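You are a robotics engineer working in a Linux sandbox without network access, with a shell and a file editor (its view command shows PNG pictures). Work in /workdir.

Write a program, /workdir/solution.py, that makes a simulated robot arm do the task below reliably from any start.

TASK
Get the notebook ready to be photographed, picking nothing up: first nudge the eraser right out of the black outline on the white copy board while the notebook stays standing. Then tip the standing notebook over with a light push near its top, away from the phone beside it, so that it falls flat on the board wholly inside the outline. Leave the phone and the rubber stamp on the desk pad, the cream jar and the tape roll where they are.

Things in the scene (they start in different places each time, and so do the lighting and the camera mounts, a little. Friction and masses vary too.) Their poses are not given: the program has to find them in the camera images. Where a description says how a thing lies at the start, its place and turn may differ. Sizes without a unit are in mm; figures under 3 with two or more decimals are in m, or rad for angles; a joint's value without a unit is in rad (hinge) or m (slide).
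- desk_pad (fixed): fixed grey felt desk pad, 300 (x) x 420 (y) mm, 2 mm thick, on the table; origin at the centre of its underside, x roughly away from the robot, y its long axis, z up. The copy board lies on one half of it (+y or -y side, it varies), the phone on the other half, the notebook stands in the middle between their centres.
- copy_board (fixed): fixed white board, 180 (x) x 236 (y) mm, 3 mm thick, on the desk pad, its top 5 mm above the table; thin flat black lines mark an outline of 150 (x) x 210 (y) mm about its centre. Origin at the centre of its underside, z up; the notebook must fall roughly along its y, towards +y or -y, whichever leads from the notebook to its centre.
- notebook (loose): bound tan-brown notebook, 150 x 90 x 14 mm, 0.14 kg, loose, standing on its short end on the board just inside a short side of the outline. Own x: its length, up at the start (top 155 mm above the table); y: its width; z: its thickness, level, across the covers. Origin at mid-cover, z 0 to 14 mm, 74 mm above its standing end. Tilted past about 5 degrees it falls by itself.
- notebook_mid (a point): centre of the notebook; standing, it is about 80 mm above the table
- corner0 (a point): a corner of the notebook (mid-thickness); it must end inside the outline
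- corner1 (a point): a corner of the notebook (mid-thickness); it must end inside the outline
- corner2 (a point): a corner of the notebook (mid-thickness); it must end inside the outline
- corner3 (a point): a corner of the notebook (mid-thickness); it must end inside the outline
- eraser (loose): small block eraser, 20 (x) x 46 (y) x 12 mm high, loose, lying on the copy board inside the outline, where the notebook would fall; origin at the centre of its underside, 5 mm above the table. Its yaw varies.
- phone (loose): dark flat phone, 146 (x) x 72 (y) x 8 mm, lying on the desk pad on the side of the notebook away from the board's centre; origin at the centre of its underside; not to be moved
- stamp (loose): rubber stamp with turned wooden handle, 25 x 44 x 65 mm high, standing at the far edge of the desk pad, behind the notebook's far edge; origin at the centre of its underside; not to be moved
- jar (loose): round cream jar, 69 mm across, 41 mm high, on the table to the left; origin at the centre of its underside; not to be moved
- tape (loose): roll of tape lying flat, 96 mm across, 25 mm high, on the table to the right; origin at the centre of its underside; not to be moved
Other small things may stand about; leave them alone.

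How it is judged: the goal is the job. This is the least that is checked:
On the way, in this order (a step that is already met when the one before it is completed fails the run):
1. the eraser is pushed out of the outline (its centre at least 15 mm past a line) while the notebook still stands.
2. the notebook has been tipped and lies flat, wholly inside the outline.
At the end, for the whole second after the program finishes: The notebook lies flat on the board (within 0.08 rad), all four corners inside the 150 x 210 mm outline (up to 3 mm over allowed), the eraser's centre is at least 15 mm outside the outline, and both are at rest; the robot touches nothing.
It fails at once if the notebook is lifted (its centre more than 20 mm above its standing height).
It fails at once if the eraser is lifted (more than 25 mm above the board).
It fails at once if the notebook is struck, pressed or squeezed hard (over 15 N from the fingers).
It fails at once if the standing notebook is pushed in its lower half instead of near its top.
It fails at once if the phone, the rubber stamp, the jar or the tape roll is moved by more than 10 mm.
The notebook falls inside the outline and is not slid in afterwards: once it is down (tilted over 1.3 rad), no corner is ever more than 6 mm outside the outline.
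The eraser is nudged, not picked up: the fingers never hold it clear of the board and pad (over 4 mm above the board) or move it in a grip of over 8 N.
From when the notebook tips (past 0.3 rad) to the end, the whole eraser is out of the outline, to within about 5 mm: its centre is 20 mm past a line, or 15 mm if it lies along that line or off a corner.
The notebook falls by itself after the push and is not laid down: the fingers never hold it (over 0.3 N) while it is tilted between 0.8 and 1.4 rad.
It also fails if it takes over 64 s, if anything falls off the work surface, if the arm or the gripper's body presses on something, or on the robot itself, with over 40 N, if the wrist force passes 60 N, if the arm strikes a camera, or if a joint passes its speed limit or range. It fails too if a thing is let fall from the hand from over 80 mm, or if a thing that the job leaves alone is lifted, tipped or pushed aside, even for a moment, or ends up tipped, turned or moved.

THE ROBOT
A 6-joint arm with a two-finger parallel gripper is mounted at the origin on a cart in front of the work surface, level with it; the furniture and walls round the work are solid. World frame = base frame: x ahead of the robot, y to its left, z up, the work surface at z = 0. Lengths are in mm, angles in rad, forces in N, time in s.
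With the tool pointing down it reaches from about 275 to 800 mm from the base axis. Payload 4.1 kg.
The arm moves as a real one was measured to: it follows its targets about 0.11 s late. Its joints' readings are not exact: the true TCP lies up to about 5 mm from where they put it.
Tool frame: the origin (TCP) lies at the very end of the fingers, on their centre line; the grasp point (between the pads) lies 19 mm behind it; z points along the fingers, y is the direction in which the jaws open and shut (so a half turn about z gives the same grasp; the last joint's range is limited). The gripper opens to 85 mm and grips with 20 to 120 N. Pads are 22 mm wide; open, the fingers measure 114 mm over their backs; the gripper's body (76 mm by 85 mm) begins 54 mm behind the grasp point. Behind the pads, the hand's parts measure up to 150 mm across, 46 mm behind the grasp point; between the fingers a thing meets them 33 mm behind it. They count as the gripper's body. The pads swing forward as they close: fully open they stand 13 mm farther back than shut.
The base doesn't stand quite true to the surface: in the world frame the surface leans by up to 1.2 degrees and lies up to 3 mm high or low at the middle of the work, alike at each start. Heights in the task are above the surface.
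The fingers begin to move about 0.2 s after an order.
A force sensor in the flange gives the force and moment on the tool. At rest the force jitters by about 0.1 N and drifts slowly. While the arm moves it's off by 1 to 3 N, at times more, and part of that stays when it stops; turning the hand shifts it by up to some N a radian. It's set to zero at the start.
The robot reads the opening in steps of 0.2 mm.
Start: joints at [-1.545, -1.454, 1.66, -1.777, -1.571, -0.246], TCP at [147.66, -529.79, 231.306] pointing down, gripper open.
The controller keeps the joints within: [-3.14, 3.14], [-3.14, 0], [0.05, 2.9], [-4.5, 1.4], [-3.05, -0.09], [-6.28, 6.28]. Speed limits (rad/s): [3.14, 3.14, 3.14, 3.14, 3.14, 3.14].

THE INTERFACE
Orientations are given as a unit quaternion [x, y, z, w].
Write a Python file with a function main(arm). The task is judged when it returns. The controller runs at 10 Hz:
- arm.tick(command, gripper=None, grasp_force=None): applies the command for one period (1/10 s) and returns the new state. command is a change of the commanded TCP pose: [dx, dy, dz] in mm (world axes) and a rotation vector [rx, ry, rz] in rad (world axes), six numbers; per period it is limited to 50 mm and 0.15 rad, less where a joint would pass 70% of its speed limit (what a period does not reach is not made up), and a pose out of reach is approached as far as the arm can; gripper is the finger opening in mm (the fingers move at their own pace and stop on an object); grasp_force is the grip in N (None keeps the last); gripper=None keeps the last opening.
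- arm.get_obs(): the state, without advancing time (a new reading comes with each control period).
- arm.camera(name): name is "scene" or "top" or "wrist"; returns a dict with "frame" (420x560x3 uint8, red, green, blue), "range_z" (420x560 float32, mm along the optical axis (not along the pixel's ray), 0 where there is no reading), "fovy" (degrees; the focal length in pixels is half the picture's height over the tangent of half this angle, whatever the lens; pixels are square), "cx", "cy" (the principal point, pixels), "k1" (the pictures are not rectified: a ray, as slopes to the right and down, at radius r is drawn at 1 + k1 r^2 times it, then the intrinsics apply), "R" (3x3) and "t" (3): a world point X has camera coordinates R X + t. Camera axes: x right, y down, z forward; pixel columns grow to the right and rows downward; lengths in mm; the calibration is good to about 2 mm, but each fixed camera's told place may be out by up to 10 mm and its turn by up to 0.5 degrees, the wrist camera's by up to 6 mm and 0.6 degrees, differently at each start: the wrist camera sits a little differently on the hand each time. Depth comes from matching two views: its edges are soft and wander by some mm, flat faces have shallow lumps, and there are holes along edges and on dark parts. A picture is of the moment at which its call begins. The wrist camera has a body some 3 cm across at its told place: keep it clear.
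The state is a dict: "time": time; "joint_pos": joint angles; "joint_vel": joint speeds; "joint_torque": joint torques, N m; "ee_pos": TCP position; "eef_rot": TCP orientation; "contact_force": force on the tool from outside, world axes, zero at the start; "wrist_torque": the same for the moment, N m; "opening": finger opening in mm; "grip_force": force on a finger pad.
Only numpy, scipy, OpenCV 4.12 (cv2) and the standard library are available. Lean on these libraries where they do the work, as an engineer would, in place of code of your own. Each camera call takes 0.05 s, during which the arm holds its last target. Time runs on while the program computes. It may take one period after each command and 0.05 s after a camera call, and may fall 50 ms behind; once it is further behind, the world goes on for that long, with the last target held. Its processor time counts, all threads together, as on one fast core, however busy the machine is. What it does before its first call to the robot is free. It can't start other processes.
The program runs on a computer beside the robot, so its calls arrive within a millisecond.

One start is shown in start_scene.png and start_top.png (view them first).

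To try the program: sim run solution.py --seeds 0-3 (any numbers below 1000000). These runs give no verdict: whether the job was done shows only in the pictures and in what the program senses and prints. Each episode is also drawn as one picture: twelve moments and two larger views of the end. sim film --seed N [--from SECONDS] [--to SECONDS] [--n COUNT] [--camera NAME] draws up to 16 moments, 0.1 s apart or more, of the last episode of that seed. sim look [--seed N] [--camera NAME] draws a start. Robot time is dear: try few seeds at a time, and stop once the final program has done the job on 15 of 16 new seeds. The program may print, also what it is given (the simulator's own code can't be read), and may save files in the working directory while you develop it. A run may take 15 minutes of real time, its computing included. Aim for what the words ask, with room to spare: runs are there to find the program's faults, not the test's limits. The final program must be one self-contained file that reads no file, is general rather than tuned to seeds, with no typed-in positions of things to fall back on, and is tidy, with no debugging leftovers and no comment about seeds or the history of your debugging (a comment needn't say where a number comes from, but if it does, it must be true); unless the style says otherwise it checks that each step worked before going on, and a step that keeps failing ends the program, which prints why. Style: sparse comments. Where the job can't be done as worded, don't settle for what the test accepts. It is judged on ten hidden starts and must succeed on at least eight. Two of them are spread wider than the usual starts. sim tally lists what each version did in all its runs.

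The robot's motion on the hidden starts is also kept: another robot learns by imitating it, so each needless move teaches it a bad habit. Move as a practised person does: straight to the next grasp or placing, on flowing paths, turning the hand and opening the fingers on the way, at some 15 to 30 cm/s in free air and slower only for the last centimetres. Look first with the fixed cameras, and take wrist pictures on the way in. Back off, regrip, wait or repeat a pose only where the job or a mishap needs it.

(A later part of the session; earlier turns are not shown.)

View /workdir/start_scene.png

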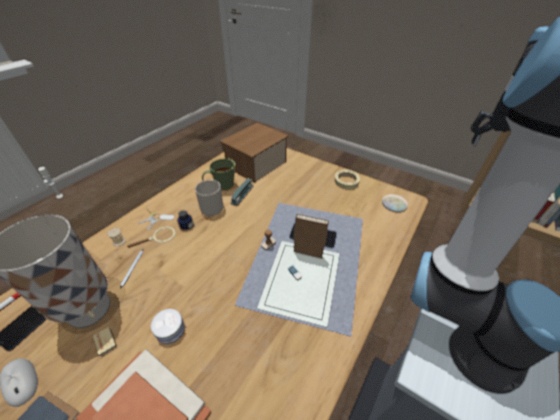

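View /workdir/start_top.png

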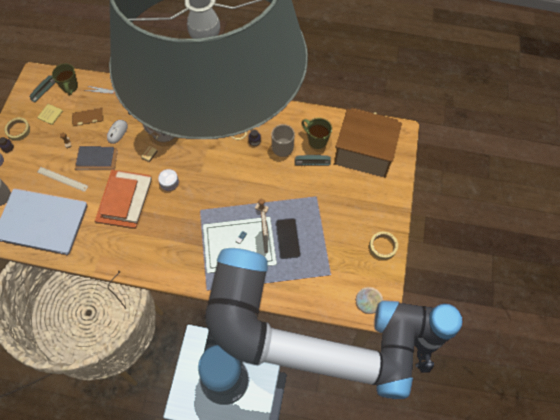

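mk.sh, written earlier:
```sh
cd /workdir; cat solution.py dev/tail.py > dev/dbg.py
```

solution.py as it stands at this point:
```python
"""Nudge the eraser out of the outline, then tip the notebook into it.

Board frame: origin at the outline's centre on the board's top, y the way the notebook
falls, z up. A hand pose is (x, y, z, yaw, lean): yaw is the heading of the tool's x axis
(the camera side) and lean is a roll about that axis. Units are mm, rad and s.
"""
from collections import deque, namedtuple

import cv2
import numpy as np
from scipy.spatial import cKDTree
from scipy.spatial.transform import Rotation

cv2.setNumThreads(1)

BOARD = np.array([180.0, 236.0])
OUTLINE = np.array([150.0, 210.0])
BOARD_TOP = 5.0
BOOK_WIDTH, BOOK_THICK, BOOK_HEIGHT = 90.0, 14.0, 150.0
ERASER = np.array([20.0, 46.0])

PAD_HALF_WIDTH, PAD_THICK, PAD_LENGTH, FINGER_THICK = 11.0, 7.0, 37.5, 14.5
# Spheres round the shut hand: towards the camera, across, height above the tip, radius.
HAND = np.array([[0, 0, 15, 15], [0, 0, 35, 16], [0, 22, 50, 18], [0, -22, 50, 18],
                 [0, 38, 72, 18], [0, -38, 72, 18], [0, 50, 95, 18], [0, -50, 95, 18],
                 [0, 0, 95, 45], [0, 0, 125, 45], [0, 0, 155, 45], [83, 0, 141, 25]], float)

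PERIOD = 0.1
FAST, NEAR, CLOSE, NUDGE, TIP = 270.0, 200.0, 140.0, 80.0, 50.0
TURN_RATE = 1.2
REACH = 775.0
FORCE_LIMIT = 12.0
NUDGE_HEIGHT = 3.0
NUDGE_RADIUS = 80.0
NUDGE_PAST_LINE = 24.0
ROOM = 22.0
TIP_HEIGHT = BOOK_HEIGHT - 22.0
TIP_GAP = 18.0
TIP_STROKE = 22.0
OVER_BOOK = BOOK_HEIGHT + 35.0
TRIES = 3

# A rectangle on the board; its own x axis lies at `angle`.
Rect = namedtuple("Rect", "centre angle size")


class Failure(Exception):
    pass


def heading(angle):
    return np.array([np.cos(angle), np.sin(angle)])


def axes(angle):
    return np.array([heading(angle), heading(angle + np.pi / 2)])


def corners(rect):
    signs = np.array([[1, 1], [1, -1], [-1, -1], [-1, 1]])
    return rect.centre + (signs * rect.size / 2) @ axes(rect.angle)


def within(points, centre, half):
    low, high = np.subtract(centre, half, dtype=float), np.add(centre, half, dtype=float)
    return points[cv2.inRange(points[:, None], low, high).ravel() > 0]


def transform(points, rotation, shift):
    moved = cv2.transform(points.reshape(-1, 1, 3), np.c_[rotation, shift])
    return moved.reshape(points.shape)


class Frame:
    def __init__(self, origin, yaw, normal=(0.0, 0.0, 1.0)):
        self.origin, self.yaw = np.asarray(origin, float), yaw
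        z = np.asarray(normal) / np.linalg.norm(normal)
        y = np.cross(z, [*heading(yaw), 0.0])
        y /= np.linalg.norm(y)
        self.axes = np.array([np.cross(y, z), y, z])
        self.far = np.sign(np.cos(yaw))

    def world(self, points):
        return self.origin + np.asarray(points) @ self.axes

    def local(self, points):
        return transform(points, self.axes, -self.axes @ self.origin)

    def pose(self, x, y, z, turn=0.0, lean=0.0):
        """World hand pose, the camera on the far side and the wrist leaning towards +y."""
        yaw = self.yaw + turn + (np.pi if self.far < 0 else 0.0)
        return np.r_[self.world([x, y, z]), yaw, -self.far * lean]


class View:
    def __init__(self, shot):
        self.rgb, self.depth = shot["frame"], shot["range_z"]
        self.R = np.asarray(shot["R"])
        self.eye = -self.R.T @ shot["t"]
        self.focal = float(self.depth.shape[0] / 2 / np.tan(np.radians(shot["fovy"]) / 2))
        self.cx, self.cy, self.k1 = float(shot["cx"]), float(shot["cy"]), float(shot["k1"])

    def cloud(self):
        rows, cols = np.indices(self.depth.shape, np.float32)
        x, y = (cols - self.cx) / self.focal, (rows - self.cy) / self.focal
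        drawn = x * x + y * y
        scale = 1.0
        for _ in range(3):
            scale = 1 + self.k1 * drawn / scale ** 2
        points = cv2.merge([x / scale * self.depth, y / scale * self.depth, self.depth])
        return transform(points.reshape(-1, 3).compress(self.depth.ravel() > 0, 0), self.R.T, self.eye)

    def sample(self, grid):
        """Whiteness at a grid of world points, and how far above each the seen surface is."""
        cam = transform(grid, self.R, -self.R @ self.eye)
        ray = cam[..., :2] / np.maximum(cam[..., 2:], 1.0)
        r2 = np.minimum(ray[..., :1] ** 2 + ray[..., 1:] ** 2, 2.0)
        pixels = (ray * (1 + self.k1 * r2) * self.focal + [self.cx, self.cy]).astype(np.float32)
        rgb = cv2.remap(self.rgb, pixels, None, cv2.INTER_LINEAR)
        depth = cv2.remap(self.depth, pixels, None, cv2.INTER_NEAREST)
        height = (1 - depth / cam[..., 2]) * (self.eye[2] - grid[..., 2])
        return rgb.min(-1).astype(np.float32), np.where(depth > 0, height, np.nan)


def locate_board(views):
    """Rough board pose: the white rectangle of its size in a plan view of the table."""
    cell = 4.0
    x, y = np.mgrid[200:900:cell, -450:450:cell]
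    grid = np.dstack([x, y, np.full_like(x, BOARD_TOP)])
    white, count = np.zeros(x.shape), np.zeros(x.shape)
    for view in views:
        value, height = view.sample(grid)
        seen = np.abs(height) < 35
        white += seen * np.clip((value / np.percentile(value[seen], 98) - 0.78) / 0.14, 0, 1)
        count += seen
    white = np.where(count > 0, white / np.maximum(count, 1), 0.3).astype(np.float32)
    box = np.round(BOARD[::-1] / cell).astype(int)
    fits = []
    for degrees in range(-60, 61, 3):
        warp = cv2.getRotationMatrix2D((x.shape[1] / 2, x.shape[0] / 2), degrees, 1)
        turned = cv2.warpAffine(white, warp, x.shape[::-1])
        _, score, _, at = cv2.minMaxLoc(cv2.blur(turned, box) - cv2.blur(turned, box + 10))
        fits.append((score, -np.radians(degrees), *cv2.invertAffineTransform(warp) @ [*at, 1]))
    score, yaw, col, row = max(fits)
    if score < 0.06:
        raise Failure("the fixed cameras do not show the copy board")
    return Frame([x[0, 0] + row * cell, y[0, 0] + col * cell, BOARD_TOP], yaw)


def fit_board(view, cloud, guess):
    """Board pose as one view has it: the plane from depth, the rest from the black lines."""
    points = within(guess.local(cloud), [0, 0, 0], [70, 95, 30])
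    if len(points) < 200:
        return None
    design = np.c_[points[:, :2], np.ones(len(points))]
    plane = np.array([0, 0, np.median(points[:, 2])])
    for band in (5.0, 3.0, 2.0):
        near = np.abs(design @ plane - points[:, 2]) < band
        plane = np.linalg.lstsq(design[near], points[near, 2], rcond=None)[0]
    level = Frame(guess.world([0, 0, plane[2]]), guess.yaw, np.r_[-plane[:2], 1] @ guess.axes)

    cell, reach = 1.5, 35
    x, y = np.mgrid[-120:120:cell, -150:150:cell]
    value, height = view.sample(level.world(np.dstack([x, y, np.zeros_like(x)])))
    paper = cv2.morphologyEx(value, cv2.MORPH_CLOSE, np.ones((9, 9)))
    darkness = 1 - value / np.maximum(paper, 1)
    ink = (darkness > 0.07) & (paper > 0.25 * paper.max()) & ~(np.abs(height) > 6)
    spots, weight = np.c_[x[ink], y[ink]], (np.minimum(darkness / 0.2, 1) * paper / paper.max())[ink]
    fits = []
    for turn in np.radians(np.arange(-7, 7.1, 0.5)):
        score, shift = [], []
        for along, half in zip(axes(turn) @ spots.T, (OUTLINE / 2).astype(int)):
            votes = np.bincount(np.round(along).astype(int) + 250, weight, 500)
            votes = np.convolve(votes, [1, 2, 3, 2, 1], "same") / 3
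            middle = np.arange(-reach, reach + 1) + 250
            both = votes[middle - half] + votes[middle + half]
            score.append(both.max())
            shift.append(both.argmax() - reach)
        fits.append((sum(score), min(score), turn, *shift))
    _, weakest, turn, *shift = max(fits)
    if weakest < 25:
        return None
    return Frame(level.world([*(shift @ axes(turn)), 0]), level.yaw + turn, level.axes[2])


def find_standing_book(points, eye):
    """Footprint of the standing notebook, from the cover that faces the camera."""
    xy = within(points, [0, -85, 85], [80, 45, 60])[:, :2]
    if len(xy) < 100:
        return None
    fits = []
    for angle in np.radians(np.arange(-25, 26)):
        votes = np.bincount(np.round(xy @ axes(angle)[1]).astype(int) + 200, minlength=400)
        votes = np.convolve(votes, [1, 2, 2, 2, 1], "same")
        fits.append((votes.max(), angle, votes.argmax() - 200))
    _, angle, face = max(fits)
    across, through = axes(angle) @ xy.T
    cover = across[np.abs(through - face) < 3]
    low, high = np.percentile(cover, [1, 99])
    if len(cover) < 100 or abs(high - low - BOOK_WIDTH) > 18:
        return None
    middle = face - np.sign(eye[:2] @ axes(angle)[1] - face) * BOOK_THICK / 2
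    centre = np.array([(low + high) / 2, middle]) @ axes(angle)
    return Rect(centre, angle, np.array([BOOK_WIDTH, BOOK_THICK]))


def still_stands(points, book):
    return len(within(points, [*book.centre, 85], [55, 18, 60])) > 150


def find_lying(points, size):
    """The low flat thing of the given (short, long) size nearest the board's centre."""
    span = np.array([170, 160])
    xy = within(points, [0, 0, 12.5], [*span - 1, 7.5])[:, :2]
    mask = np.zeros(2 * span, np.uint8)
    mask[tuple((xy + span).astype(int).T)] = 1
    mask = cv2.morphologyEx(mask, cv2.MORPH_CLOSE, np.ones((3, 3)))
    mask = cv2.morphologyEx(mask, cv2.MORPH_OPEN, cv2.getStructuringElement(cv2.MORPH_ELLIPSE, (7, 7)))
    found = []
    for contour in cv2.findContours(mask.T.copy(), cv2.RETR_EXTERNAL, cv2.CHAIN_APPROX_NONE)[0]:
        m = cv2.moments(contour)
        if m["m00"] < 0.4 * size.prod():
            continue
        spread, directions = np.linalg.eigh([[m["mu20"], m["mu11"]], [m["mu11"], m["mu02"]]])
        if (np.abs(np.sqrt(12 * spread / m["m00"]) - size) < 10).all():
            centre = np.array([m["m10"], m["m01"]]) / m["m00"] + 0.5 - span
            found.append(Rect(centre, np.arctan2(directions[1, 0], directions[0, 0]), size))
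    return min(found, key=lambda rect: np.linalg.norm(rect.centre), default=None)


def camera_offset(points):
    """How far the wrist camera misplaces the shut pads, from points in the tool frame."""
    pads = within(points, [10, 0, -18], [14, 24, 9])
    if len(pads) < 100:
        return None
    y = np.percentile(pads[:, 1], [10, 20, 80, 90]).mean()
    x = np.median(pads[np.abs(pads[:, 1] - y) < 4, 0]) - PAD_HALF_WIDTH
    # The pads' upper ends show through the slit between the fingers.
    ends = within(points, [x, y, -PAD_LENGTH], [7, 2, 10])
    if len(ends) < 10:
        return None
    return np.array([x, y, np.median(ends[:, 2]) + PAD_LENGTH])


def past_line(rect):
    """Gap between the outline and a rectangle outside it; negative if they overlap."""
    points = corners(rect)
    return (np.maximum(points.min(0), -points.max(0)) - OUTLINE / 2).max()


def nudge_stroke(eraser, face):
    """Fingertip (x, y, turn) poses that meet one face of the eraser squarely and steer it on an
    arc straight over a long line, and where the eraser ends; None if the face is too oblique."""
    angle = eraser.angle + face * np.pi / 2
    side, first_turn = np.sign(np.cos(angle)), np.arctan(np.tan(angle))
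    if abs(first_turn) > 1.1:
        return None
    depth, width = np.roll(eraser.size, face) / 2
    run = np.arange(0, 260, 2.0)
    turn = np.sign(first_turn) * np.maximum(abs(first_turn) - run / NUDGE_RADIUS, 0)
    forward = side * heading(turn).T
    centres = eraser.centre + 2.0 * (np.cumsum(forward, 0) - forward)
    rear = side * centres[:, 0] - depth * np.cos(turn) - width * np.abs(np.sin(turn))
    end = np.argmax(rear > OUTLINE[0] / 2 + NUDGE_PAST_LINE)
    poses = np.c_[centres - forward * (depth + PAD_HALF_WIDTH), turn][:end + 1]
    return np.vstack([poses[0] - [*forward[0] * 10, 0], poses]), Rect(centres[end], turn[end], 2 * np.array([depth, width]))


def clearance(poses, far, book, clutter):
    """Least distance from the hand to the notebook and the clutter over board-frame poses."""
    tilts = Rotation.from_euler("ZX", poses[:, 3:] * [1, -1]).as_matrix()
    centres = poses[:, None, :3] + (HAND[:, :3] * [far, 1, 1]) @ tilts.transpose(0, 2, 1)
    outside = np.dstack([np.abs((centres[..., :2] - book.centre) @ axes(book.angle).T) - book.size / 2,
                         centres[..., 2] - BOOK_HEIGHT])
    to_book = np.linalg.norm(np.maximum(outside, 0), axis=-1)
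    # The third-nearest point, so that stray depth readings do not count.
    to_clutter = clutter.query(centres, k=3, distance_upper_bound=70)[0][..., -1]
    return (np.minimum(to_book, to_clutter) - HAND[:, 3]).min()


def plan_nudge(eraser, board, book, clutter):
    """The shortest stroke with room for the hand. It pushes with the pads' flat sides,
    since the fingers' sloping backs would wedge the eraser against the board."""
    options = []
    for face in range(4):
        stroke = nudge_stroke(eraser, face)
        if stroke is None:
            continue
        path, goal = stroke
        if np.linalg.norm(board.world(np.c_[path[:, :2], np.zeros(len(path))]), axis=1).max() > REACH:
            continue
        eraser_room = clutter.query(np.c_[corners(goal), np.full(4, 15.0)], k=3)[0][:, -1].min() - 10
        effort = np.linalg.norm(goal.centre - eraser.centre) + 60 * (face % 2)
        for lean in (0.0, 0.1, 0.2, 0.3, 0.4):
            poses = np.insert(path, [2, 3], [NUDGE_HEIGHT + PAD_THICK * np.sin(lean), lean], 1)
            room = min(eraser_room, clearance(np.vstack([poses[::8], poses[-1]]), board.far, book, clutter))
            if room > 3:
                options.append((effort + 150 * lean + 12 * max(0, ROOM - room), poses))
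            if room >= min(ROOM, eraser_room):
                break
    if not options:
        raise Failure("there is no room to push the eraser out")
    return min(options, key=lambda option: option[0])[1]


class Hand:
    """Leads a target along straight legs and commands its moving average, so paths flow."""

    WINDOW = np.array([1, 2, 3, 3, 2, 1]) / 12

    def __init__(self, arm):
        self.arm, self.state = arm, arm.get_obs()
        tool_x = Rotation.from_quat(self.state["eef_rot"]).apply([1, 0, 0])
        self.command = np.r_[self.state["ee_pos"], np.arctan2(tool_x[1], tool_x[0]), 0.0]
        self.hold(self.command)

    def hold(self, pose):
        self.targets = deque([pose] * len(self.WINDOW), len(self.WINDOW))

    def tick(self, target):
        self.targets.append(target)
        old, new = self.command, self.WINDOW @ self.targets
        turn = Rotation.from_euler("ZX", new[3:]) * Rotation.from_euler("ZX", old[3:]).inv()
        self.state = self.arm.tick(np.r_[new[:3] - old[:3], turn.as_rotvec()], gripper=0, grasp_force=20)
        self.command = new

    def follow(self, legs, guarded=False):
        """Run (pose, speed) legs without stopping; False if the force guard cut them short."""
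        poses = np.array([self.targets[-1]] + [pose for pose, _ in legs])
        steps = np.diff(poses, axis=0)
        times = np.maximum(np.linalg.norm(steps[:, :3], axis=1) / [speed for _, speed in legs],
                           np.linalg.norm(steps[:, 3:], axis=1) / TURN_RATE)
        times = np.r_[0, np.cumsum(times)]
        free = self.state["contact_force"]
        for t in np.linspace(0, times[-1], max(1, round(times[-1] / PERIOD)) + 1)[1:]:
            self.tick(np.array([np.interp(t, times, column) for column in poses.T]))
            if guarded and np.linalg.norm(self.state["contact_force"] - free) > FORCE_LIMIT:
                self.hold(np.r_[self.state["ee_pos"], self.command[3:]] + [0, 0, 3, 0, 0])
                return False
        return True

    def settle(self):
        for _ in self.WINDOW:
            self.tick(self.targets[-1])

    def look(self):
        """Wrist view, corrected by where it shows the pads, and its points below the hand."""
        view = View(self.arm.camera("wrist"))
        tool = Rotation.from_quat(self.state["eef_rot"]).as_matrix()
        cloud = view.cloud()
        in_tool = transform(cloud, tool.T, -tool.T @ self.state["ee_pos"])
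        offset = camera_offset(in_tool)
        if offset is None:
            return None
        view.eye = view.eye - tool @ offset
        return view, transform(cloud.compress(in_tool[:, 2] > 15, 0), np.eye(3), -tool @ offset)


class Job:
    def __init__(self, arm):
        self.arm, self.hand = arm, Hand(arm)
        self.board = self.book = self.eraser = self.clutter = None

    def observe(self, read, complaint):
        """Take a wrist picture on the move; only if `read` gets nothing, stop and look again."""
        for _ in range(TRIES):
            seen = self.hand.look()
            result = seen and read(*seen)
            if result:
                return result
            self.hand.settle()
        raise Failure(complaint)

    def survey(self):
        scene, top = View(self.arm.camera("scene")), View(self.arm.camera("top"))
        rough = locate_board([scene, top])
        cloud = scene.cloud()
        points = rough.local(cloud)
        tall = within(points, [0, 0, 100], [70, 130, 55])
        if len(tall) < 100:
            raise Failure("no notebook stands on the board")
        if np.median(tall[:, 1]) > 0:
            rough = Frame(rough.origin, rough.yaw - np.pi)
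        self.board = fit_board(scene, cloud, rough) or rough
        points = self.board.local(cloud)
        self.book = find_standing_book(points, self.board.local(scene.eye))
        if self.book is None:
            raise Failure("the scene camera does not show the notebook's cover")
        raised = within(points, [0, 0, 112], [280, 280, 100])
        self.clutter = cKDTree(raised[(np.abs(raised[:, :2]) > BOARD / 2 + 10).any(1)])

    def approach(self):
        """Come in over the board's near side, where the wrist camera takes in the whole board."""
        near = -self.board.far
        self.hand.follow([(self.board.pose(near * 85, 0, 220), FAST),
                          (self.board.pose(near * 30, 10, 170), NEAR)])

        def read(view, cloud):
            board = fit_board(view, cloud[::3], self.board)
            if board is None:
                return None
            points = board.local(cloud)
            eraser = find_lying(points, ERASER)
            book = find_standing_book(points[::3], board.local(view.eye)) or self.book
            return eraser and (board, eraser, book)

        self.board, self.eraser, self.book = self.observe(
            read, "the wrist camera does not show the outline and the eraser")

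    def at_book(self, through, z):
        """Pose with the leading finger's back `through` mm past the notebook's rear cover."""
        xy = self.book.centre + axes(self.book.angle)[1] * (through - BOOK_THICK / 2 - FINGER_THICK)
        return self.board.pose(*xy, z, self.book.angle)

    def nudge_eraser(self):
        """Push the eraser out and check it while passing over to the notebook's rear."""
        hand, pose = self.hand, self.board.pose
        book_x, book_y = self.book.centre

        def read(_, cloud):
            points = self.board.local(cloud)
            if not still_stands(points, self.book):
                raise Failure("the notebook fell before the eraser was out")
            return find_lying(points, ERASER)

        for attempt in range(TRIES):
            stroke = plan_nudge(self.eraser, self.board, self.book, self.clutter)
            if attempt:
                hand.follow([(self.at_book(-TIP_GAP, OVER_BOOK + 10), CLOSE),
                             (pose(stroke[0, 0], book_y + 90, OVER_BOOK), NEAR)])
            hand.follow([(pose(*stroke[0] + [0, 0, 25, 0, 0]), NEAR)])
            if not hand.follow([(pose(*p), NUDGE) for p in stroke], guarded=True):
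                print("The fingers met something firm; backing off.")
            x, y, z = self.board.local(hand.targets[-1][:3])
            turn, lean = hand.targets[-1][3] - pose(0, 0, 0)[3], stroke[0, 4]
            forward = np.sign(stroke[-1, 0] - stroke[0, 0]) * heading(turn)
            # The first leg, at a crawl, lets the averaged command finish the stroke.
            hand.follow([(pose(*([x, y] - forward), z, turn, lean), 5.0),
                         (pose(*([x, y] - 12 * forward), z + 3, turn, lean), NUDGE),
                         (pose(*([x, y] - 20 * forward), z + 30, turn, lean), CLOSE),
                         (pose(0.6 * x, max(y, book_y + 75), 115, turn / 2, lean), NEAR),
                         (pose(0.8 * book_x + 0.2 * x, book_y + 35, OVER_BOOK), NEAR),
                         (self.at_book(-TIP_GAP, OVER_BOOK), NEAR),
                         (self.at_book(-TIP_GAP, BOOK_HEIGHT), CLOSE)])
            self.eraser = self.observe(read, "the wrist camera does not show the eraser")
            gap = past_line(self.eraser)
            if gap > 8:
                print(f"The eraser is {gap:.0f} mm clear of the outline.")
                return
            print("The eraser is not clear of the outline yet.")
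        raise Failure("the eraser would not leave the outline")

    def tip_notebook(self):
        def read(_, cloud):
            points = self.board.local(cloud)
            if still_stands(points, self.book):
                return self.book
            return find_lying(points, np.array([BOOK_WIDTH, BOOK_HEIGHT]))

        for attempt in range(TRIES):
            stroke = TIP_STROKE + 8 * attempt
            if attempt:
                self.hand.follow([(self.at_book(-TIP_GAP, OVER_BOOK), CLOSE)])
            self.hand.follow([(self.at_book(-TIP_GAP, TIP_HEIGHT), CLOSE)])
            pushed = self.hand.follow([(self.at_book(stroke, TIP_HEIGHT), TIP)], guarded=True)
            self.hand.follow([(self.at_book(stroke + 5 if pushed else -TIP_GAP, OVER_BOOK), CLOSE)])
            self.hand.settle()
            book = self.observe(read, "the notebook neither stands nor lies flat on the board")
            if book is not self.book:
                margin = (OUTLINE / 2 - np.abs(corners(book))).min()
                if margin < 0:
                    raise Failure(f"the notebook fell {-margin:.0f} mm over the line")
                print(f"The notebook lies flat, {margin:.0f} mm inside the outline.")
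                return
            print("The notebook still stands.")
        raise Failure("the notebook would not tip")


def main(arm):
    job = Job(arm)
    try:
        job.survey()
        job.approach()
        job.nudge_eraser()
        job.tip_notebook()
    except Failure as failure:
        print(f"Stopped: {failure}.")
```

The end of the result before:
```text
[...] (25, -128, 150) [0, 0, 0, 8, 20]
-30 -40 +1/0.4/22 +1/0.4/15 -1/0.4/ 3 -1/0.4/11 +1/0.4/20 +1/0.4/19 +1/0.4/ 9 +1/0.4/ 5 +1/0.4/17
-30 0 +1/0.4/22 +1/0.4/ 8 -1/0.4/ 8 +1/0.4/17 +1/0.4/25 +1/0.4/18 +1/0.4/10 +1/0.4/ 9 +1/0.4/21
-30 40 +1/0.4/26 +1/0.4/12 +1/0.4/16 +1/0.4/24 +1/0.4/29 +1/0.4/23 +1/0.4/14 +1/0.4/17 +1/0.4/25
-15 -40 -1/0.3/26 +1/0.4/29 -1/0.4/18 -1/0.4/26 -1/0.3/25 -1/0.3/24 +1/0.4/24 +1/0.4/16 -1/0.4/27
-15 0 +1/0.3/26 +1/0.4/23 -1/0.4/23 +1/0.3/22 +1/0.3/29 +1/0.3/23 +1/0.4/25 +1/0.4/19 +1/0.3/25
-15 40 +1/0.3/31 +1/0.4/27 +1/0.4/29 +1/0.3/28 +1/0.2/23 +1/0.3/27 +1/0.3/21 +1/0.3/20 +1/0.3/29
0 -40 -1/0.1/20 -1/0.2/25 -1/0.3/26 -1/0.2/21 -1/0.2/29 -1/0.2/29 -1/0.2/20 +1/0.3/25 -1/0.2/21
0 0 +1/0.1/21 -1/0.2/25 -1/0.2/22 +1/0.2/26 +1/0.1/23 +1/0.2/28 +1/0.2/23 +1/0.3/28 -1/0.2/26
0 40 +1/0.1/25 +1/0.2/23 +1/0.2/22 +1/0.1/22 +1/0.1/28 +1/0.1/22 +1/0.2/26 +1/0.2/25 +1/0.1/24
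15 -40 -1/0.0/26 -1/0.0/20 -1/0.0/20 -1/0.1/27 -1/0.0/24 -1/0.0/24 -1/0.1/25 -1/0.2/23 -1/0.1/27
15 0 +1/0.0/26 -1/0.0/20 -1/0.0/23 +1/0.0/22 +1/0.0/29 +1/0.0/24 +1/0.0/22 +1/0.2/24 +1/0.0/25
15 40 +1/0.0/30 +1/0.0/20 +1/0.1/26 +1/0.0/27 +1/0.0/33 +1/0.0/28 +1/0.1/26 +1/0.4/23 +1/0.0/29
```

```bash
cd /workdir; python3 - <<'E'
s=open('solution.py').read()
def R(a,b,n=1):
    global s
    assert s.count(a)==n,(a,s.count(a)); s=s.replace(a,b)
R('''    def observe(self, read, complaint):
        """Take a wrist picture on the move; only if `read` gets nothing, stop and look again."""
''','''    def observe(self, read, complaint, vantage=None):
        """Read a wrist picture; only if that yields nothing, stop (at `vantage`) and look again."""
''')
R('''                return result
''','''                return result
            if vantage is not None:
                self.hand.follow([(vantage, CLOSE)])
''')
R("def at_book(self, through, z):","def at_book(self, through, z, across=0.0):")
R("axes(self.book.angle)[1] * (through - BOOK_THICK / 2 - FINGER_THICK)","[across, through - BOOK_THICK / 2 - FINGER_THICK] @ axes(self.book.angle)")
R('''            self.eraser = self.observe(read, "the wrist camera does not show the eraser")
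''','''            vantage = self.at_book(-TIP_GAP, OVER_BOOK + 30, -50 * self.board.far)
            self.eraser = self.observe(read, "the wrist camera does not show the eraser", vantage)
''')
open('solution.py','w').write(s)
E
rm dev/r_*; sh dev/mk.sh; sim run dev/dbg.py --seeds 13,15
cp dev/dbg.py dev/retry.py; cat >> dev/retry.py <<'E'
_p=plan_nudge;N=[0,0]
def plan_nudge(*a):
    N[0]+=1;r=_p(*a);return r[:len(r)-16] if N[0]==1 else r
_f=find_lying
def find_lying(*a):
    N[1]+=1;return None if N[1]==3 else _f(*a)
TIP_STROKE=2.0
E
sim run dev/retry.py --seeds 16
```

```text
seed 13: ran (9.85 s)
  peaks (forces smoothed over 0.04 s; joint_speed as a share of its limit): {'wrist_N': 1.53, 'joint_speed': 0.21}
  printed:
      fit_board [ 514.31 -129.41    6.95   -3.35]
      find_standing_book [  6.56 -89.9    0.02]
    shot t 2.3 mount [  83.04   -0.04 -141.42] at [ 80.36  17.07 210.98] grip 0.0
      camera_offset [ 0.15  4.21 -2.78]
      fit_board [ 520.38 -129.92    9.52   -3.39]
      find_lying [34.65 -6.53 -3.13]
      find_standing_book [  5.65 -88.83   0.05]
      plan_nudge (array([ 3.65, -6.81,  4.39,  0.01,  0.2 ]), array([89.65, -6.51]), 'room', 24.8)
    shot t 6.45 mount [  83.04   -0.04 -141.42] at [  12.85 -101.75  181.47] grip 0.0
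      camera_offset [ 0.17  4.59 -2.31]
      find_lying [106.26  -7.22   3.1 ]
    The eraser is 20 mm clear of the outline.
    shot t 8.5 mount [  83.04   -0.04 -141.42] at [  5.31 -83.36 184.63] grip 0.0
      camera_offset [ 0.16  3.89 -2.53]
      find_lying [ 2.55 -1.68 -3.1 ]
    The notebook lies flat, 24 mm inside the outline.
    gaps [(2.3, 0.15), (6.45, 0.15)] first [0.2]
seed 15: ran (10.65 s)
  peaks (forces smoothed over 0.04 s; joint_speed as a share of its limit): {'wrist_N': 1.52, 'joint_speed': 0.23}
  printed:
      fit_board [521.7   18.36  -0.36  -0.37]
      find_standing_book [  8.   -91.15  -0.02]
    shot t 2.9 mount [  83.05   -0.04 -141.42] at [-75.39 -12.38 210.66] grip 0.0
      camera_offset [ 0.86 -4.89 -3.11]
      fit_board [528.67  22.02   8.32  -0.37]
      find_lying [-26.39   0.62  -3.05]
      find_standing_book [ 10.28 -91.41  -0.03]
      plan_nudge (array([4.49, 3.37, 3.7 , 0.09, 0.1 ]), array([-89.38,   0.2 ]), 'room', 24.8)
    shot t 7.25 mount [  83.06   -0.03 -141.42] at [   2.81 -105.89  181.4 ] grip 0.0
      camera_offset [ 0.86 -4.67 -3.02]
      find_lying [-107.7    -1.53    3.08]
    The eraser is 21 mm clear of the outline.
    shot t 9.3 mount [  83.06   -0.03 -141.42] at [ 10.53 -85.95 184.63] grip 0.0
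      camera_offset [ 1.02 -4.62 -2.93]
      find_lying [ 9.33 -3.04  3.13]
    The notebook lies flat, 20 mm inside the outline.
    gaps [(2.9, 0.15), (7.25, 0.15)] first [0.2]
seed 13 drawn, picture: /workdir/pics/film_22_13.png
seed 15 drawn, picture: /workdir/pics/film_22_15.png
2 run
seed 16: ran (21.45 s)
  peaks (forces smoothed over 0.04 s; joint_speed as a share of its limit): {'wrist_N': 1.6, 'joint_speed': 0.37}
  printed:
      fit_board [650.1   19.84  -5.67  -3.22]
      find_standing_book [ -7.85 -90.71  -0.05]
    shot t 3.0 mount [  83.05   -0.04 -141.42] at [ 82.82  15.37 211.32] grip 0.0
      camera_offset [-2.79  0.48 -2.86]
      fit_board [647.95  16.68   8.38  -3.23]
      find_lying [29.82  2.91 -2.3 ]
      find_standing_book [ -8.01 -88.87  -0.02]
      plan_nudge (array([  9.27, -20.3 ,   5.73,   0.85,   0.4 ]), array([88.68, 30.64]), 'room', 23.8)
    shot t 7.15 mount [  83.05   -0.04 -141.41] at [  -4.   -102.23  181.56] grip 0.0
      camera_offset [-2.81  1.34 -2.79]
      find_lying [75.74 28.83 -3.03]
    The eraser is not clear of the outline yet.
      plan_nudge (array([44.95, 25.25,  3.  ,  0.12,  0.  ]), array([88.71, 29.49]), 'room', 41.8)
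    shot t 12.1 mount [  83.05   -0.04 -141.41] at [  -2.22 -103.73  181.52] grip 0.0
      camera_offset [-2.84  0.31 -2.73]
    shot t 13.35 mount [  83.05   -0.04 -141.41] at [  41.01 -129.25  214.79] grip 0.0
      camera_offset [-2.88 -0.05 -2.91]
      find_lying [105.13  29.18   3.12]
    The eraser is 20 mm clear of the outline.
    shot t 15.5 mount [  83.05   -0.03 -141.42] at [  -8.31 -103.41  184.67] grip 0.0
      camera_offset [-2.94  0.37 -2.85]
    The notebook still stands.
    shot t 17.75 mount [  83.05   -0.04 -141.42] at [ -8.17 -95.41 184.67] grip 0.0
      camera_offset [-2.86  1.03 -2.83]
    The notebook still stands.
    shot t 20.1 mount [  83.05   -0.03 -141.41] at [ -8.03 -87.42 184.67] grip 0.0
      camera_offset [-2.92  0.15 -2.99]
      find_lying [-5.58 -3.42  3.12]
    The notebook lies flat, 23 mm inside the outline.
    gaps [(3.0, 0.15), (7.15, 0.15), (12.1, 0.15), (13.35, 0.15), (15.5, 0.15), (17.75, 0.15)] first [0.2]
seed 16 drawn, picture: /workdir/pics/film_23_16.png
1 run
```

```bash
cd /workdir; sim film --seed 15 --from 3.6 --to 9.3 --n 16 --camera scene; cat solution.py; awk 'length>110' solution.py | wc -l; ls pics | tail -3
```

```text
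picture: /workdir/pics/part_1_15.png
"""Nudge the eraser out of the outline, then tip the notebook into it.

Board frame: origin at the outline's centre on the board's top, y the way the notebook
falls, z up. A hand pose is (x, y, z, yaw, lean): yaw is the heading of the tool's x axis
(the camera side) and lean is a roll about that axis. Units are mm, rad and s.
"""
from collections import deque, namedtuple

import cv2
import numpy as np
from scipy.spatial import cKDTree
from scipy.spatial.transform import Rotation

cv2.setNumThreads(1)

BOARD = np.array([180.0, 236.0])
OUTLINE = np.array([150.0, 210.0])
BOARD_TOP = 5.0
BOOK_WIDTH, BOOK_THICK, BOOK_HEIGHT = 90.0, 14.0, 150.0
ERASER = np.array([20.0, 46.0])

PAD_HALF_WIDTH, PAD_THICK, PAD_LENGTH, FINGER_THICK = 11.0, 7.0, 37.5, 14.5
# Spheres round the shut hand: towards the camera, across, height above the tip, radius.
HAND = np.array([[0, 0, 15, 15], [0, 0, 35, 16], [0, 22, 50, 18], [0, -22, 50, 18],
                 [0, 38, 72, 18], [0, -38, 72, 18], [0, 50, 95, 18], [0, -50, 95, 18],
                 [0, 0, 95, 45], [0, 0, 125, 45], [0, 0, 155, 45], [83, 0, 141, 25]], float)

PERIOD = 0.1
FAST, NEAR, CLOSE, NUDGE, TIP = 270.0, 200.0, 140.0, 80.0, 50.0
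TURN_RATE = 1.2
REACH = 775.0
FORCE_LIMIT = 12.0
NUDGE_HEIGHT = 3.0
NUDGE_RADIUS = 80.0
NUDGE_PAST_LINE = 24.0
ROOM = 22.0
TIP_HEIGHT = BOOK_HEIGHT - 22.0
TIP_GAP = 18.0
TIP_STROKE = 22.0
OVER_BOOK = BOOK_HEIGHT + 35.0
TRIES = 3

# A rectangle on the board; its own x axis lies at `angle`.
Rect = namedtuple("Rect", "centre angle size")


class Failure(Exception):
    pass


def heading(angle):
    return np.array([np.cos(angle), np.sin(angle)])


def axes(angle):
    return np.array([heading(angle), heading(angle + np.pi / 2)])


def corners(rect):
    signs = np.array([[1, 1], [1, -1], [-1, -1], [-1, 1]])
    return rect.centre + (signs * rect.size / 2) @ axes(rect.angle)


def within(points, centre, half):
    low, high = np.subtract(centre, half, dtype=float), np.add(centre, half, dtype=float)
    return points[cv2.inRange(points[:, None], low, high).ravel() > 0]


def transform(points, rotation, shift):
    moved = cv2.transform(points.reshape(-1, 1, 3), np.c_[rotation, shift])
    return moved.reshape(points.shape)


class Frame:
    def __init__(self, origin, yaw, normal=(0.0, 0.0, 1.0)):
        self.origin, self.yaw = np.asarray(origin, float), yaw
        z = np.asarray(normal) / np.linalg.norm(normal)
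        y = np.cross(z, [*heading(yaw), 0.0])
        y /= np.linalg.norm(y)
        self.axes = np.array([np.cross(y, z), y, z])
        self.far = np.sign(np.cos(yaw))

    def world(self, points):
        return self.origin + np.asarray(points) @ self.axes

    def local(self, points):
        return transform(points, self.axes, -self.axes @ self.origin)

    def pose(self, x, y, z, turn=0.0, lean=0.0):
        """World hand pose, the camera on the far side and the wrist leaning towards +y."""
        yaw = self.yaw + turn + (np.pi if self.far < 0 else 0.0)
        return np.r_[self.world([x, y, z]), yaw, -self.far * lean]


class View:
    def __init__(self, shot):
        self.rgb, self.depth = shot["frame"], shot["range_z"]
        self.R = np.asarray(shot["R"])
        self.eye = -self.R.T @ shot["t"]
        self.focal = float(self.depth.shape[0] / 2 / np.tan(np.radians(shot["fovy"]) / 2))
        self.cx, self.cy, self.k1 = float(shot["cx"]), float(shot["cy"]), float(shot["k1"])

    def cloud(self):
        rows, cols = np.indices(self.depth.shape, np.float32)
        x, y = (cols - self.cx) / self.focal, (rows - self.cy) / self.focal
        drawn = x * x + y * y
        scale = 1.0
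        for _ in range(3):
            scale = 1 + self.k1 * drawn / scale ** 2
        points = cv2.merge([x / scale * self.depth, y / scale * self.depth, self.depth])
        return transform(points.reshape(-1, 3).compress(self.depth.ravel() > 0, 0), self.R.T, self.eye)

    def sample(self, grid):
        """Whiteness at a grid of world points, and how far above each the seen surface is."""
        cam = transform(grid, self.R, -self.R @ self.eye)
        ray = cam[..., :2] / np.maximum(cam[..., 2:], 1.0)
        r2 = np.minimum(ray[..., :1] ** 2 + ray[..., 1:] ** 2, 2.0)
        pixels = (ray * (1 + self.k1 * r2) * self.focal + [self.cx, self.cy]).astype(np.float32)
        rgb = cv2.remap(self.rgb, pixels, None, cv2.INTER_LINEAR)
        depth = cv2.remap(self.depth, pixels, None, cv2.INTER_NEAREST)
        height = (1 - depth / cam[..., 2]) * (self.eye[2] - grid[..., 2])
        return rgb.min(-1).astype(np.float32), np.where(depth > 0, height, np.nan)


def locate_board(views):
    """Rough board pose: the white rectangle of its size in a plan view of the table."""
    cell = 4.0
    x, y = np.mgrid[200:900:cell, -450:450:cell]
    grid = np.dstack([x, y, np.full_like(x, BOARD_TOP)])
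    white, count = np.zeros(x.shape), np.zeros(x.shape)
    for view in views:
        value, height = view.sample(grid)
        seen = np.abs(height) < 35
        white += seen * np.clip((value / np.percentile(value[seen], 98) - 0.78) / 0.14, 0, 1)
        count += seen
    white = np.where(count > 0, white / np.maximum(count, 1), 0.3).astype(np.float32)
    box = np.round(BOARD[::-1] / cell).astype(int)
    fits = []
    for degrees in range(-60, 61, 3):
        warp = cv2.getRotationMatrix2D((x.shape[1] / 2, x.shape[0] / 2), degrees, 1)
        turned = cv2.warpAffine(white, warp, x.shape[::-1])
        _, score, _, at = cv2.minMaxLoc(cv2.blur(turned, box) - cv2.blur(turned, box + 10))
        fits.append((score, -np.radians(degrees), *cv2.invertAffineTransform(warp) @ [*at, 1]))
    score, yaw, col, row = max(fits)
    if score < 0.06:
        raise Failure("the fixed cameras do not show the copy board")
    return Frame([x[0, 0] + row * cell, y[0, 0] + col * cell, BOARD_TOP], yaw)


def fit_board(view, cloud, guess):
    """Board pose as one view has it: the plane from depth, the rest from the black lines."""
    points = within(guess.local(cloud), [0, 0, 0], [70, 95, 30])
    if len(points) < 200:
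        return None
    design = np.c_[points[:, :2], np.ones(len(points))]
    plane = np.array([0, 0, np.median(points[:, 2])])
    for band in (5.0, 3.0, 2.0):
        near = np.abs(design @ plane - points[:, 2]) < band
        plane = np.linalg.lstsq(design[near], points[near, 2], rcond=None)[0]
    level = Frame(guess.world([0, 0, plane[2]]), guess.yaw, np.r_[-plane[:2], 1] @ guess.axes)

    cell, reach = 1.5, 35
    x, y = np.mgrid[-120:120:cell, -150:150:cell]
    value, height = view.sample(level.world(np.dstack([x, y, np.zeros_like(x)])))
    paper = cv2.morphologyEx(value, cv2.MORPH_CLOSE, np.ones((9, 9)))
    darkness = 1 - value / np.maximum(paper, 1)
    ink = (darkness > 0.07) & (paper > 0.25 * paper.max()) & ~(np.abs(height) > 6)
    spots, weight = np.c_[x[ink], y[ink]], (np.minimum(darkness / 0.2, 1) * paper / paper.max())[ink]
    fits = []
    for turn in np.radians(np.arange(-7, 7.1, 0.5)):
        score, shift = [], []
        for along, half in zip(axes(turn) @ spots.T, (OUTLINE / 2).astype(int)):
            votes = np.bincount(np.round(along).astype(int) + 250, weight, 500)
            votes = np.convolve(votes, [1, 2, 3, 2, 1], "same") / 3
            middle = np.arange(-reach, reach + 1) + 250
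            both = votes[middle - half] + votes[middle + half]
            score.append(both.max())
            shift.append(both.argmax() - reach)
        fits.append((sum(score), min(score), turn, *shift))
    _, weakest, turn, *shift = max(fits)
    if weakest < 25:
        return None
    return Frame(level.world([*(shift @ axes(turn)), 0]), level.yaw + turn, level.axes[2])


def find_standing_book(points, eye):
    """Footprint of the standing notebook, from the cover that faces the camera."""
    xy = within(points, [0, -85, 85], [80, 45, 60])[:, :2]
    if len(xy) < 100:
        return None
    fits = []
    for angle in np.radians(np.arange(-25, 26)):
        votes = np.bincount(np.round(xy @ axes(angle)[1]).astype(int) + 200, minlength=400)
        votes = np.convolve(votes, [1, 2, 2, 2, 1], "same")
        fits.append((votes.max(), angle, votes.argmax() - 200))
    _, angle, face = max(fits)
    across, through = axes(angle) @ xy.T
    cover = across[np.abs(through - face) < 3]
    low, high = np.percentile(cover, [1, 99])
    if len(cover) < 100 or abs(high - low - BOOK_WIDTH) > 18:
        return None
    middle = face - np.sign(eye[:2] @ axes(angle)[1] - face) * BOOK_THICK / 2
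    centre = np.array([(low + high) / 2, middle]) @ axes(angle)
    return Rect(centre, angle, np.array([BOOK_WIDTH, BOOK_THICK]))


def still_stands(points, book):
    return len(within(points, [*book.centre, 85], [55, 18, 60])) > 150


def find_lying(points, size):
    """The low flat thing of the given (short, long) size nearest the board's centre."""
    span = np.array([170, 160])
    xy = within(points, [0, 0, 12.5], [*span - 1, 7.5])[:, :2]
    mask = np.zeros(2 * span, np.uint8)
    mask[tuple((xy + span).astype(int).T)] = 1
    mask = cv2.morphologyEx(mask, cv2.MORPH_CLOSE, np.ones((3, 3)))
    mask = cv2.morphologyEx(mask, cv2.MORPH_OPEN, cv2.getStructuringElement(cv2.MORPH_ELLIPSE, (7, 7)))
    found = []
    for contour in cv2.findContours(mask.T.copy(), cv2.RETR_EXTERNAL, cv2.CHAIN_APPROX_NONE)[0]:
        m = cv2.moments(contour)
        if m["m00"] < 0.4 * size.prod():
            continue
        spread, directions = np.linalg.eigh([[m["mu20"], m["mu11"]], [m["mu11"], m["mu02"]]])
        if (np.abs(np.sqrt(12 * spread / m["m00"]) - size) < 10).all():
            centre = np.array([m["m10"], m["m01"]]) / m["m00"] + 0.5 - span
            found.append(Rect(centre, np.arctan2(directions[1, 0], directions[0, 0]), size))
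    return min(found, key=lambda rect: np.linalg.norm(rect.centre), default=None)


def camera_offset(points):
    """How far the wrist camera misplaces the shut pads, from points in the tool frame."""
    pads = within(points, [10, 0, -18], [14, 24, 9])
    if len(pads) < 100:
        return None
    y = np.percentile(pads[:, 1], [10, 20, 80, 90]).mean()
    x = np.median(pads[np.abs(pads[:, 1] - y) < 4, 0]) - PAD_HALF_WIDTH
    # The pads' upper ends show through the slit between the fingers.
    ends = within(points, [x, y, -PAD_LENGTH], [7, 2, 10])
    if len(ends) < 10:
        return None
    return np.array([x, y, np.median(ends[:, 2]) + PAD_LENGTH])


def past_line(rect):
    """Gap between the outline and a rectangle outside it; negative if they overlap."""
    points = corners(rect)
    return (np.maximum(points.min(0), -points.max(0)) - OUTLINE / 2).max()


def nudge_stroke(eraser, face):
    """Fingertip (x, y, turn) poses that meet one face of the eraser squarely and steer it on an
    arc straight over a long line, and where the eraser ends; None if the face is too oblique."""
    angle = eraser.angle + face * np.pi / 2
    side, first_turn = np.sign(np.cos(angle)), np.arctan(np.tan(angle))
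    if abs(first_turn) > 1.1:
        return None
    depth, width = np.roll(eraser.size, face) / 2
    run = np.arange(0, 260, 2.0)
    turn = np.sign(first_turn) * np.maximum(abs(first_turn) - run / NUDGE_RADIUS, 0)
    forward = side * heading(turn).T
    centres = eraser.centre + 2.0 * (np.cumsum(forward, 0) - forward)
    rear = side * centres[:, 0] - depth * np.cos(turn) - width * np.abs(np.sin(turn))
    end = np.argmax(rear > OUTLINE[0] / 2 + NUDGE_PAST_LINE)
    poses = np.c_[centres - forward * (depth + PAD_HALF_WIDTH), turn][:end + 1]
    return np.vstack([poses[0] - [*forward[0] * 10, 0], poses]), Rect(centres[end], turn[end], 2 * np.array([depth, width]))


def clearance(poses, far, book, clutter):
    """Least distance from the hand to the notebook and the clutter over board-frame poses."""
    tilts = Rotation.from_euler("ZX", poses[:, 3:] * [1, -1]).as_matrix()
    centres = poses[:, None, :3] + (HAND[:, :3] * [far, 1, 1]) @ tilts.transpose(0, 2, 1)
    outside = np.dstack([np.abs((centres[..., :2] - book.centre) @ axes(book.angle).T) - book.size / 2,
                         centres[..., 2] - BOOK_HEIGHT])
    to_book = np.linalg.norm(np.maximum(outside, 0), axis=-1)
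    # The third-nearest point, so that stray depth readings do not count.
    to_clutter = clutter.query(centres, k=3, distance_upper_bound=70)[0][..., -1]
    return (np.minimum(to_book, to_clutter) - HAND[:, 3]).min()


def plan_nudge(eraser, board, book, clutter):
    """The shortest stroke with room for the hand. It pushes with the pads' flat sides,
    since the fingers' sloping backs would wedge the eraser against the board."""
    options = []
    for face in range(4):
        stroke = nudge_stroke(eraser, face)
        if stroke is None:
            continue
        path, goal = stroke
        if np.linalg.norm(board.world(np.c_[path[:, :2], np.zeros(len(path))]), axis=1).max() > REACH:
            continue
        eraser_room = clutter.query(np.c_[corners(goal), np.full(4, 15.0)], k=3)[0][:, -1].min() - 10
        effort = np.linalg.norm(goal.centre - eraser.centre) + 60 * (face % 2)
        for lean in (0.0, 0.1, 0.2, 0.3, 0.4):
            poses = np.insert(path, [2, 3], [NUDGE_HEIGHT + PAD_THICK * np.sin(lean), lean], 1)
            room = min(eraser_room, clearance(np.vstack([poses[::8], poses[-1]]), board.far, book, clutter))
            if room > 3:
                options.append((effort + 150 * lean + 12 * max(0, ROOM - room), poses))
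            if room >= min(ROOM, eraser_room):
                break
    if not options:
        raise Failure("there is no room to push the eraser out")
    return min(options, key=lambda option: option[0])[1]


class Hand:
    """Leads a target along straight legs and commands its moving average, so paths flow."""

    WINDOW = np.array([1, 2, 3, 3, 2, 1]) / 12

    def __init__(self, arm):
        self.arm, self.state = arm, arm.get_obs()
        tool_x = Rotation.from_quat(self.state["eef_rot"]).apply([1, 0, 0])
        self.command = np.r_[self.state["ee_pos"], np.arctan2(tool_x[1], tool_x[0]), 0.0]
        self.hold(self.command)

    def hold(self, pose):
        self.targets = deque([pose] * len(self.WINDOW), len(self.WINDOW))

    def tick(self, target):
        self.targets.append(target)
        old, new = self.command, self.WINDOW @ self.targets
        turn = Rotation.from_euler("ZX", new[3:]) * Rotation.from_euler("ZX", old[3:]).inv()
        self.state = self.arm.tick(np.r_[new[:3] - old[:3], turn.as_rotvec()], gripper=0, grasp_force=20)
        self.command = new

    def follow(self, legs, guarded=False):
        """Run (pose, speed) legs without stopping; False if the force guard cut them short."""
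        poses = np.array([self.targets[-1]] + [pose for pose, _ in legs])
        steps = np.diff(poses, axis=0)
        times = np.maximum(np.linalg.norm(steps[:, :3], axis=1) / [speed for _, speed in legs],
                           np.linalg.norm(steps[:, 3:], axis=1) / TURN_RATE)
        times = np.r_[0, np.cumsum(times)]
        free = self.state["contact_force"]
        for t in np.linspace(0, times[-1], max(1, round(times[-1] / PERIOD)) + 1)[1:]:
            self.tick(np.array([np.interp(t, times, column) for column in poses.T]))
            if guarded and np.linalg.norm(self.state["contact_force"] - free) > FORCE_LIMIT:
                self.hold(np.r_[self.state["ee_pos"], self.command[3:]] + [0, 0, 3, 0, 0])
                return False
        return True

    def settle(self):
        for _ in self.WINDOW:
            self.tick(self.targets[-1])

    def look(self):
        """Wrist view, corrected by where it shows the pads, and its points below the hand."""
        view = View(self.arm.camera("wrist"))
        tool = Rotation.from_quat(self.state["eef_rot"]).as_matrix()
        cloud = view.cloud()
        in_tool = transform(cloud, tool.T, -tool.T @ self.state["ee_pos"])
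        offset = camera_offset(in_tool)
        if offset is None:
            return None
        view.eye = view.eye - tool @ offset
        return view, transform(cloud.compress(in_tool[:, 2] > 15, 0), np.eye(3), -tool @ offset)


class Job:
    def __init__(self, arm):
        self.arm, self.hand = arm, Hand(arm)
        self.board = self.book = self.eraser = self.clutter = None

    def observe(self, read, complaint, vantage=None):
        """Read a wrist picture; only if that yields nothing, stop (at `vantage`) and look again."""
        for _ in range(TRIES):
            seen = self.hand.look()
            result = seen and read(*seen)
            if result:
                return result
            if vantage is not None:
                self.hand.follow([(vantage, CLOSE)])
            self.hand.settle()
        raise Failure(complaint)

    def survey(self):
        scene, top = View(self.arm.camera("scene")), View(self.arm.camera("top"))
        rough = locate_board([scene, top])
        cloud = scene.cloud()
        points = rough.local(cloud)
        tall = within(points, [0, 0, 100], [70, 130, 55])
        if len(tall) < 100:
            raise Failure("no notebook stands on the board")
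        if np.median(tall[:, 1]) > 0:
            rough = Frame(rough.origin, rough.yaw - np.pi)
        self.board = fit_board(scene, cloud, rough) or rough
        points = self.board.local(cloud)
        self.book = find_standing_book(points, self.board.local(scene.eye))
        if self.book is None:
            raise Failure("the scene camera does not show the notebook's cover")
        raised = within(points, [0, 0, 112], [280, 280, 100])
        self.clutter = cKDTree(raised[(np.abs(raised[:, :2]) > BOARD / 2 + 10).any(1)])

    def approach(self):
        """Come in over the board's near side, where the wrist camera takes in the whole board."""
        near = -self.board.far
        self.hand.follow([(self.board.pose(near * 85, 0, 220), FAST),
                          (self.board.pose(near * 30, 10, 170), NEAR)])

        def read(view, cloud):
            board = fit_board(view, cloud[::3], self.board)
            if board is None:
                return None
            points = board.local(cloud)
            eraser = find_lying(points, ERASER)
            book = find_standing_book(points[::3], board.local(view.eye)) or self.book
            return eraser and (board, eraser, book)

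        self.board, self.eraser, self.book = self.observe(
            read, "the wrist camera does not show the outline and the eraser")

    def at_book(self, through, z, across=0.0):
        """Pose with the leading finger's back `through` mm past the notebook's rear cover."""
        xy = self.book.centre + [across, through - BOOK_THICK / 2 - FINGER_THICK] @ axes(self.book.angle)
        return self.board.pose(*xy, z, self.book.angle)

    def nudge_eraser(self):
        """Push the eraser out and check it while passing over to the notebook's rear."""
        hand, pose = self.hand, self.board.pose
        book_x, book_y = self.book.centre

        def read(_, cloud):
            points = self.board.local(cloud)
            if not still_stands(points, self.book):
                raise Failure("the notebook fell before the eraser was out")
            return find_lying(points, ERASER)

        for attempt in range(TRIES):
            stroke = plan_nudge(self.eraser, self.board, self.book, self.clutter)
            if attempt:
                hand.follow([(self.at_book(-TIP_GAP, OVER_BOOK + 10), CLOSE),
                             (pose(stroke[0, 0], book_y + 90, OVER_BOOK), NEAR)])
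            hand.follow([(pose(*stroke[0] + [0, 0, 25, 0, 0]), NEAR)])
            if not hand.follow([(pose(*p), NUDGE) for p in stroke], guarded=True):
                print("The fingers met something firm; backing off.")
            x, y, z = self.board.local(hand.targets[-1][:3])
            turn, lean = hand.targets[-1][3] - pose(0, 0, 0)[3], stroke[0, 4]
            forward = np.sign(stroke[-1, 0] - stroke[0, 0]) * heading(turn)
            # The first leg, at a crawl, lets the averaged command finish the stroke.
            hand.follow([(pose(*([x, y] - forward), z, turn, lean), 5.0),
                         (pose(*([x, y] - 12 * forward), z + 3, turn, lean), NUDGE),
                         (pose(*([x, y] - 20 * forward), z + 30, turn, lean), CLOSE),
                         (pose(0.6 * x, max(y, book_y + 75), 115, turn / 2, lean), NEAR),
                         (pose(0.8 * book_x + 0.2 * x, book_y + 35, OVER_BOOK), NEAR),
                         (self.at_book(-TIP_GAP, OVER_BOOK), NEAR),
                         (self.at_book(-TIP_GAP, BOOK_HEIGHT), CLOSE)])
            vantage = self.at_book(-TIP_GAP, OVER_BOOK + 30, -50 * self.board.far)
            self.eraser = self.observe(read, "the wrist camera does not show the eraser", vantage)
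            gap = past_line(self.eraser)
            if gap > 8:
                print(f"The eraser is {gap:.0f} mm clear of the outline.")
                return
            print("The eraser is not clear of the outline yet.")
        raise Failure("the eraser would not leave the outline")

    def tip_notebook(self):
        def read(_, cloud):
            points = self.board.local(cloud)
            if still_stands(points, self.book):
                return self.book
            return find_lying(points, np.array([BOOK_WIDTH, BOOK_HEIGHT]))

        for attempt in range(TRIES):
            stroke = TIP_STROKE + 8 * attempt
            if attempt:
                self.hand.follow([(self.at_book(-TIP_GAP, OVER_BOOK), CLOSE)])
            self.hand.follow([(self.at_book(-TIP_GAP, TIP_HEIGHT), CLOSE)])
            pushed = self.hand.follow([(self.at_book(stroke, TIP_HEIGHT), TIP)], guarded=True)
            self.hand.follow([(self.at_book(stroke + 5 if pushed else -TIP_GAP, OVER_BOOK), CLOSE)])
            self.hand.settle()
            book = self.observe(read, "the notebook neither stands nor lies flat on the board")
            if book is not self.book:
                margin = (OUTLINE / 2 - np.abs(corners(book))).min()
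                if margin < 0:
                    raise Failure(f"the notebook fell {-margin:.0f} mm over the line")
                print(f"The notebook lies flat, {margin:.0f} mm inside the outline.")
                return
            print("The notebook still stands.")
        raise Failure("the notebook would not tip")


def main(arm):
    job = Job(arm)
    try:
        job.survey()
        job.approach()
        job.nudge_eraser()
        job.tip_notebook()
    except Failure as failure:
        print(f"Stopped: {failure}.")
1
film_8_4.png
part_0_4.png
part_1_15.png
```

View /workdir/pics/part_1_15.png

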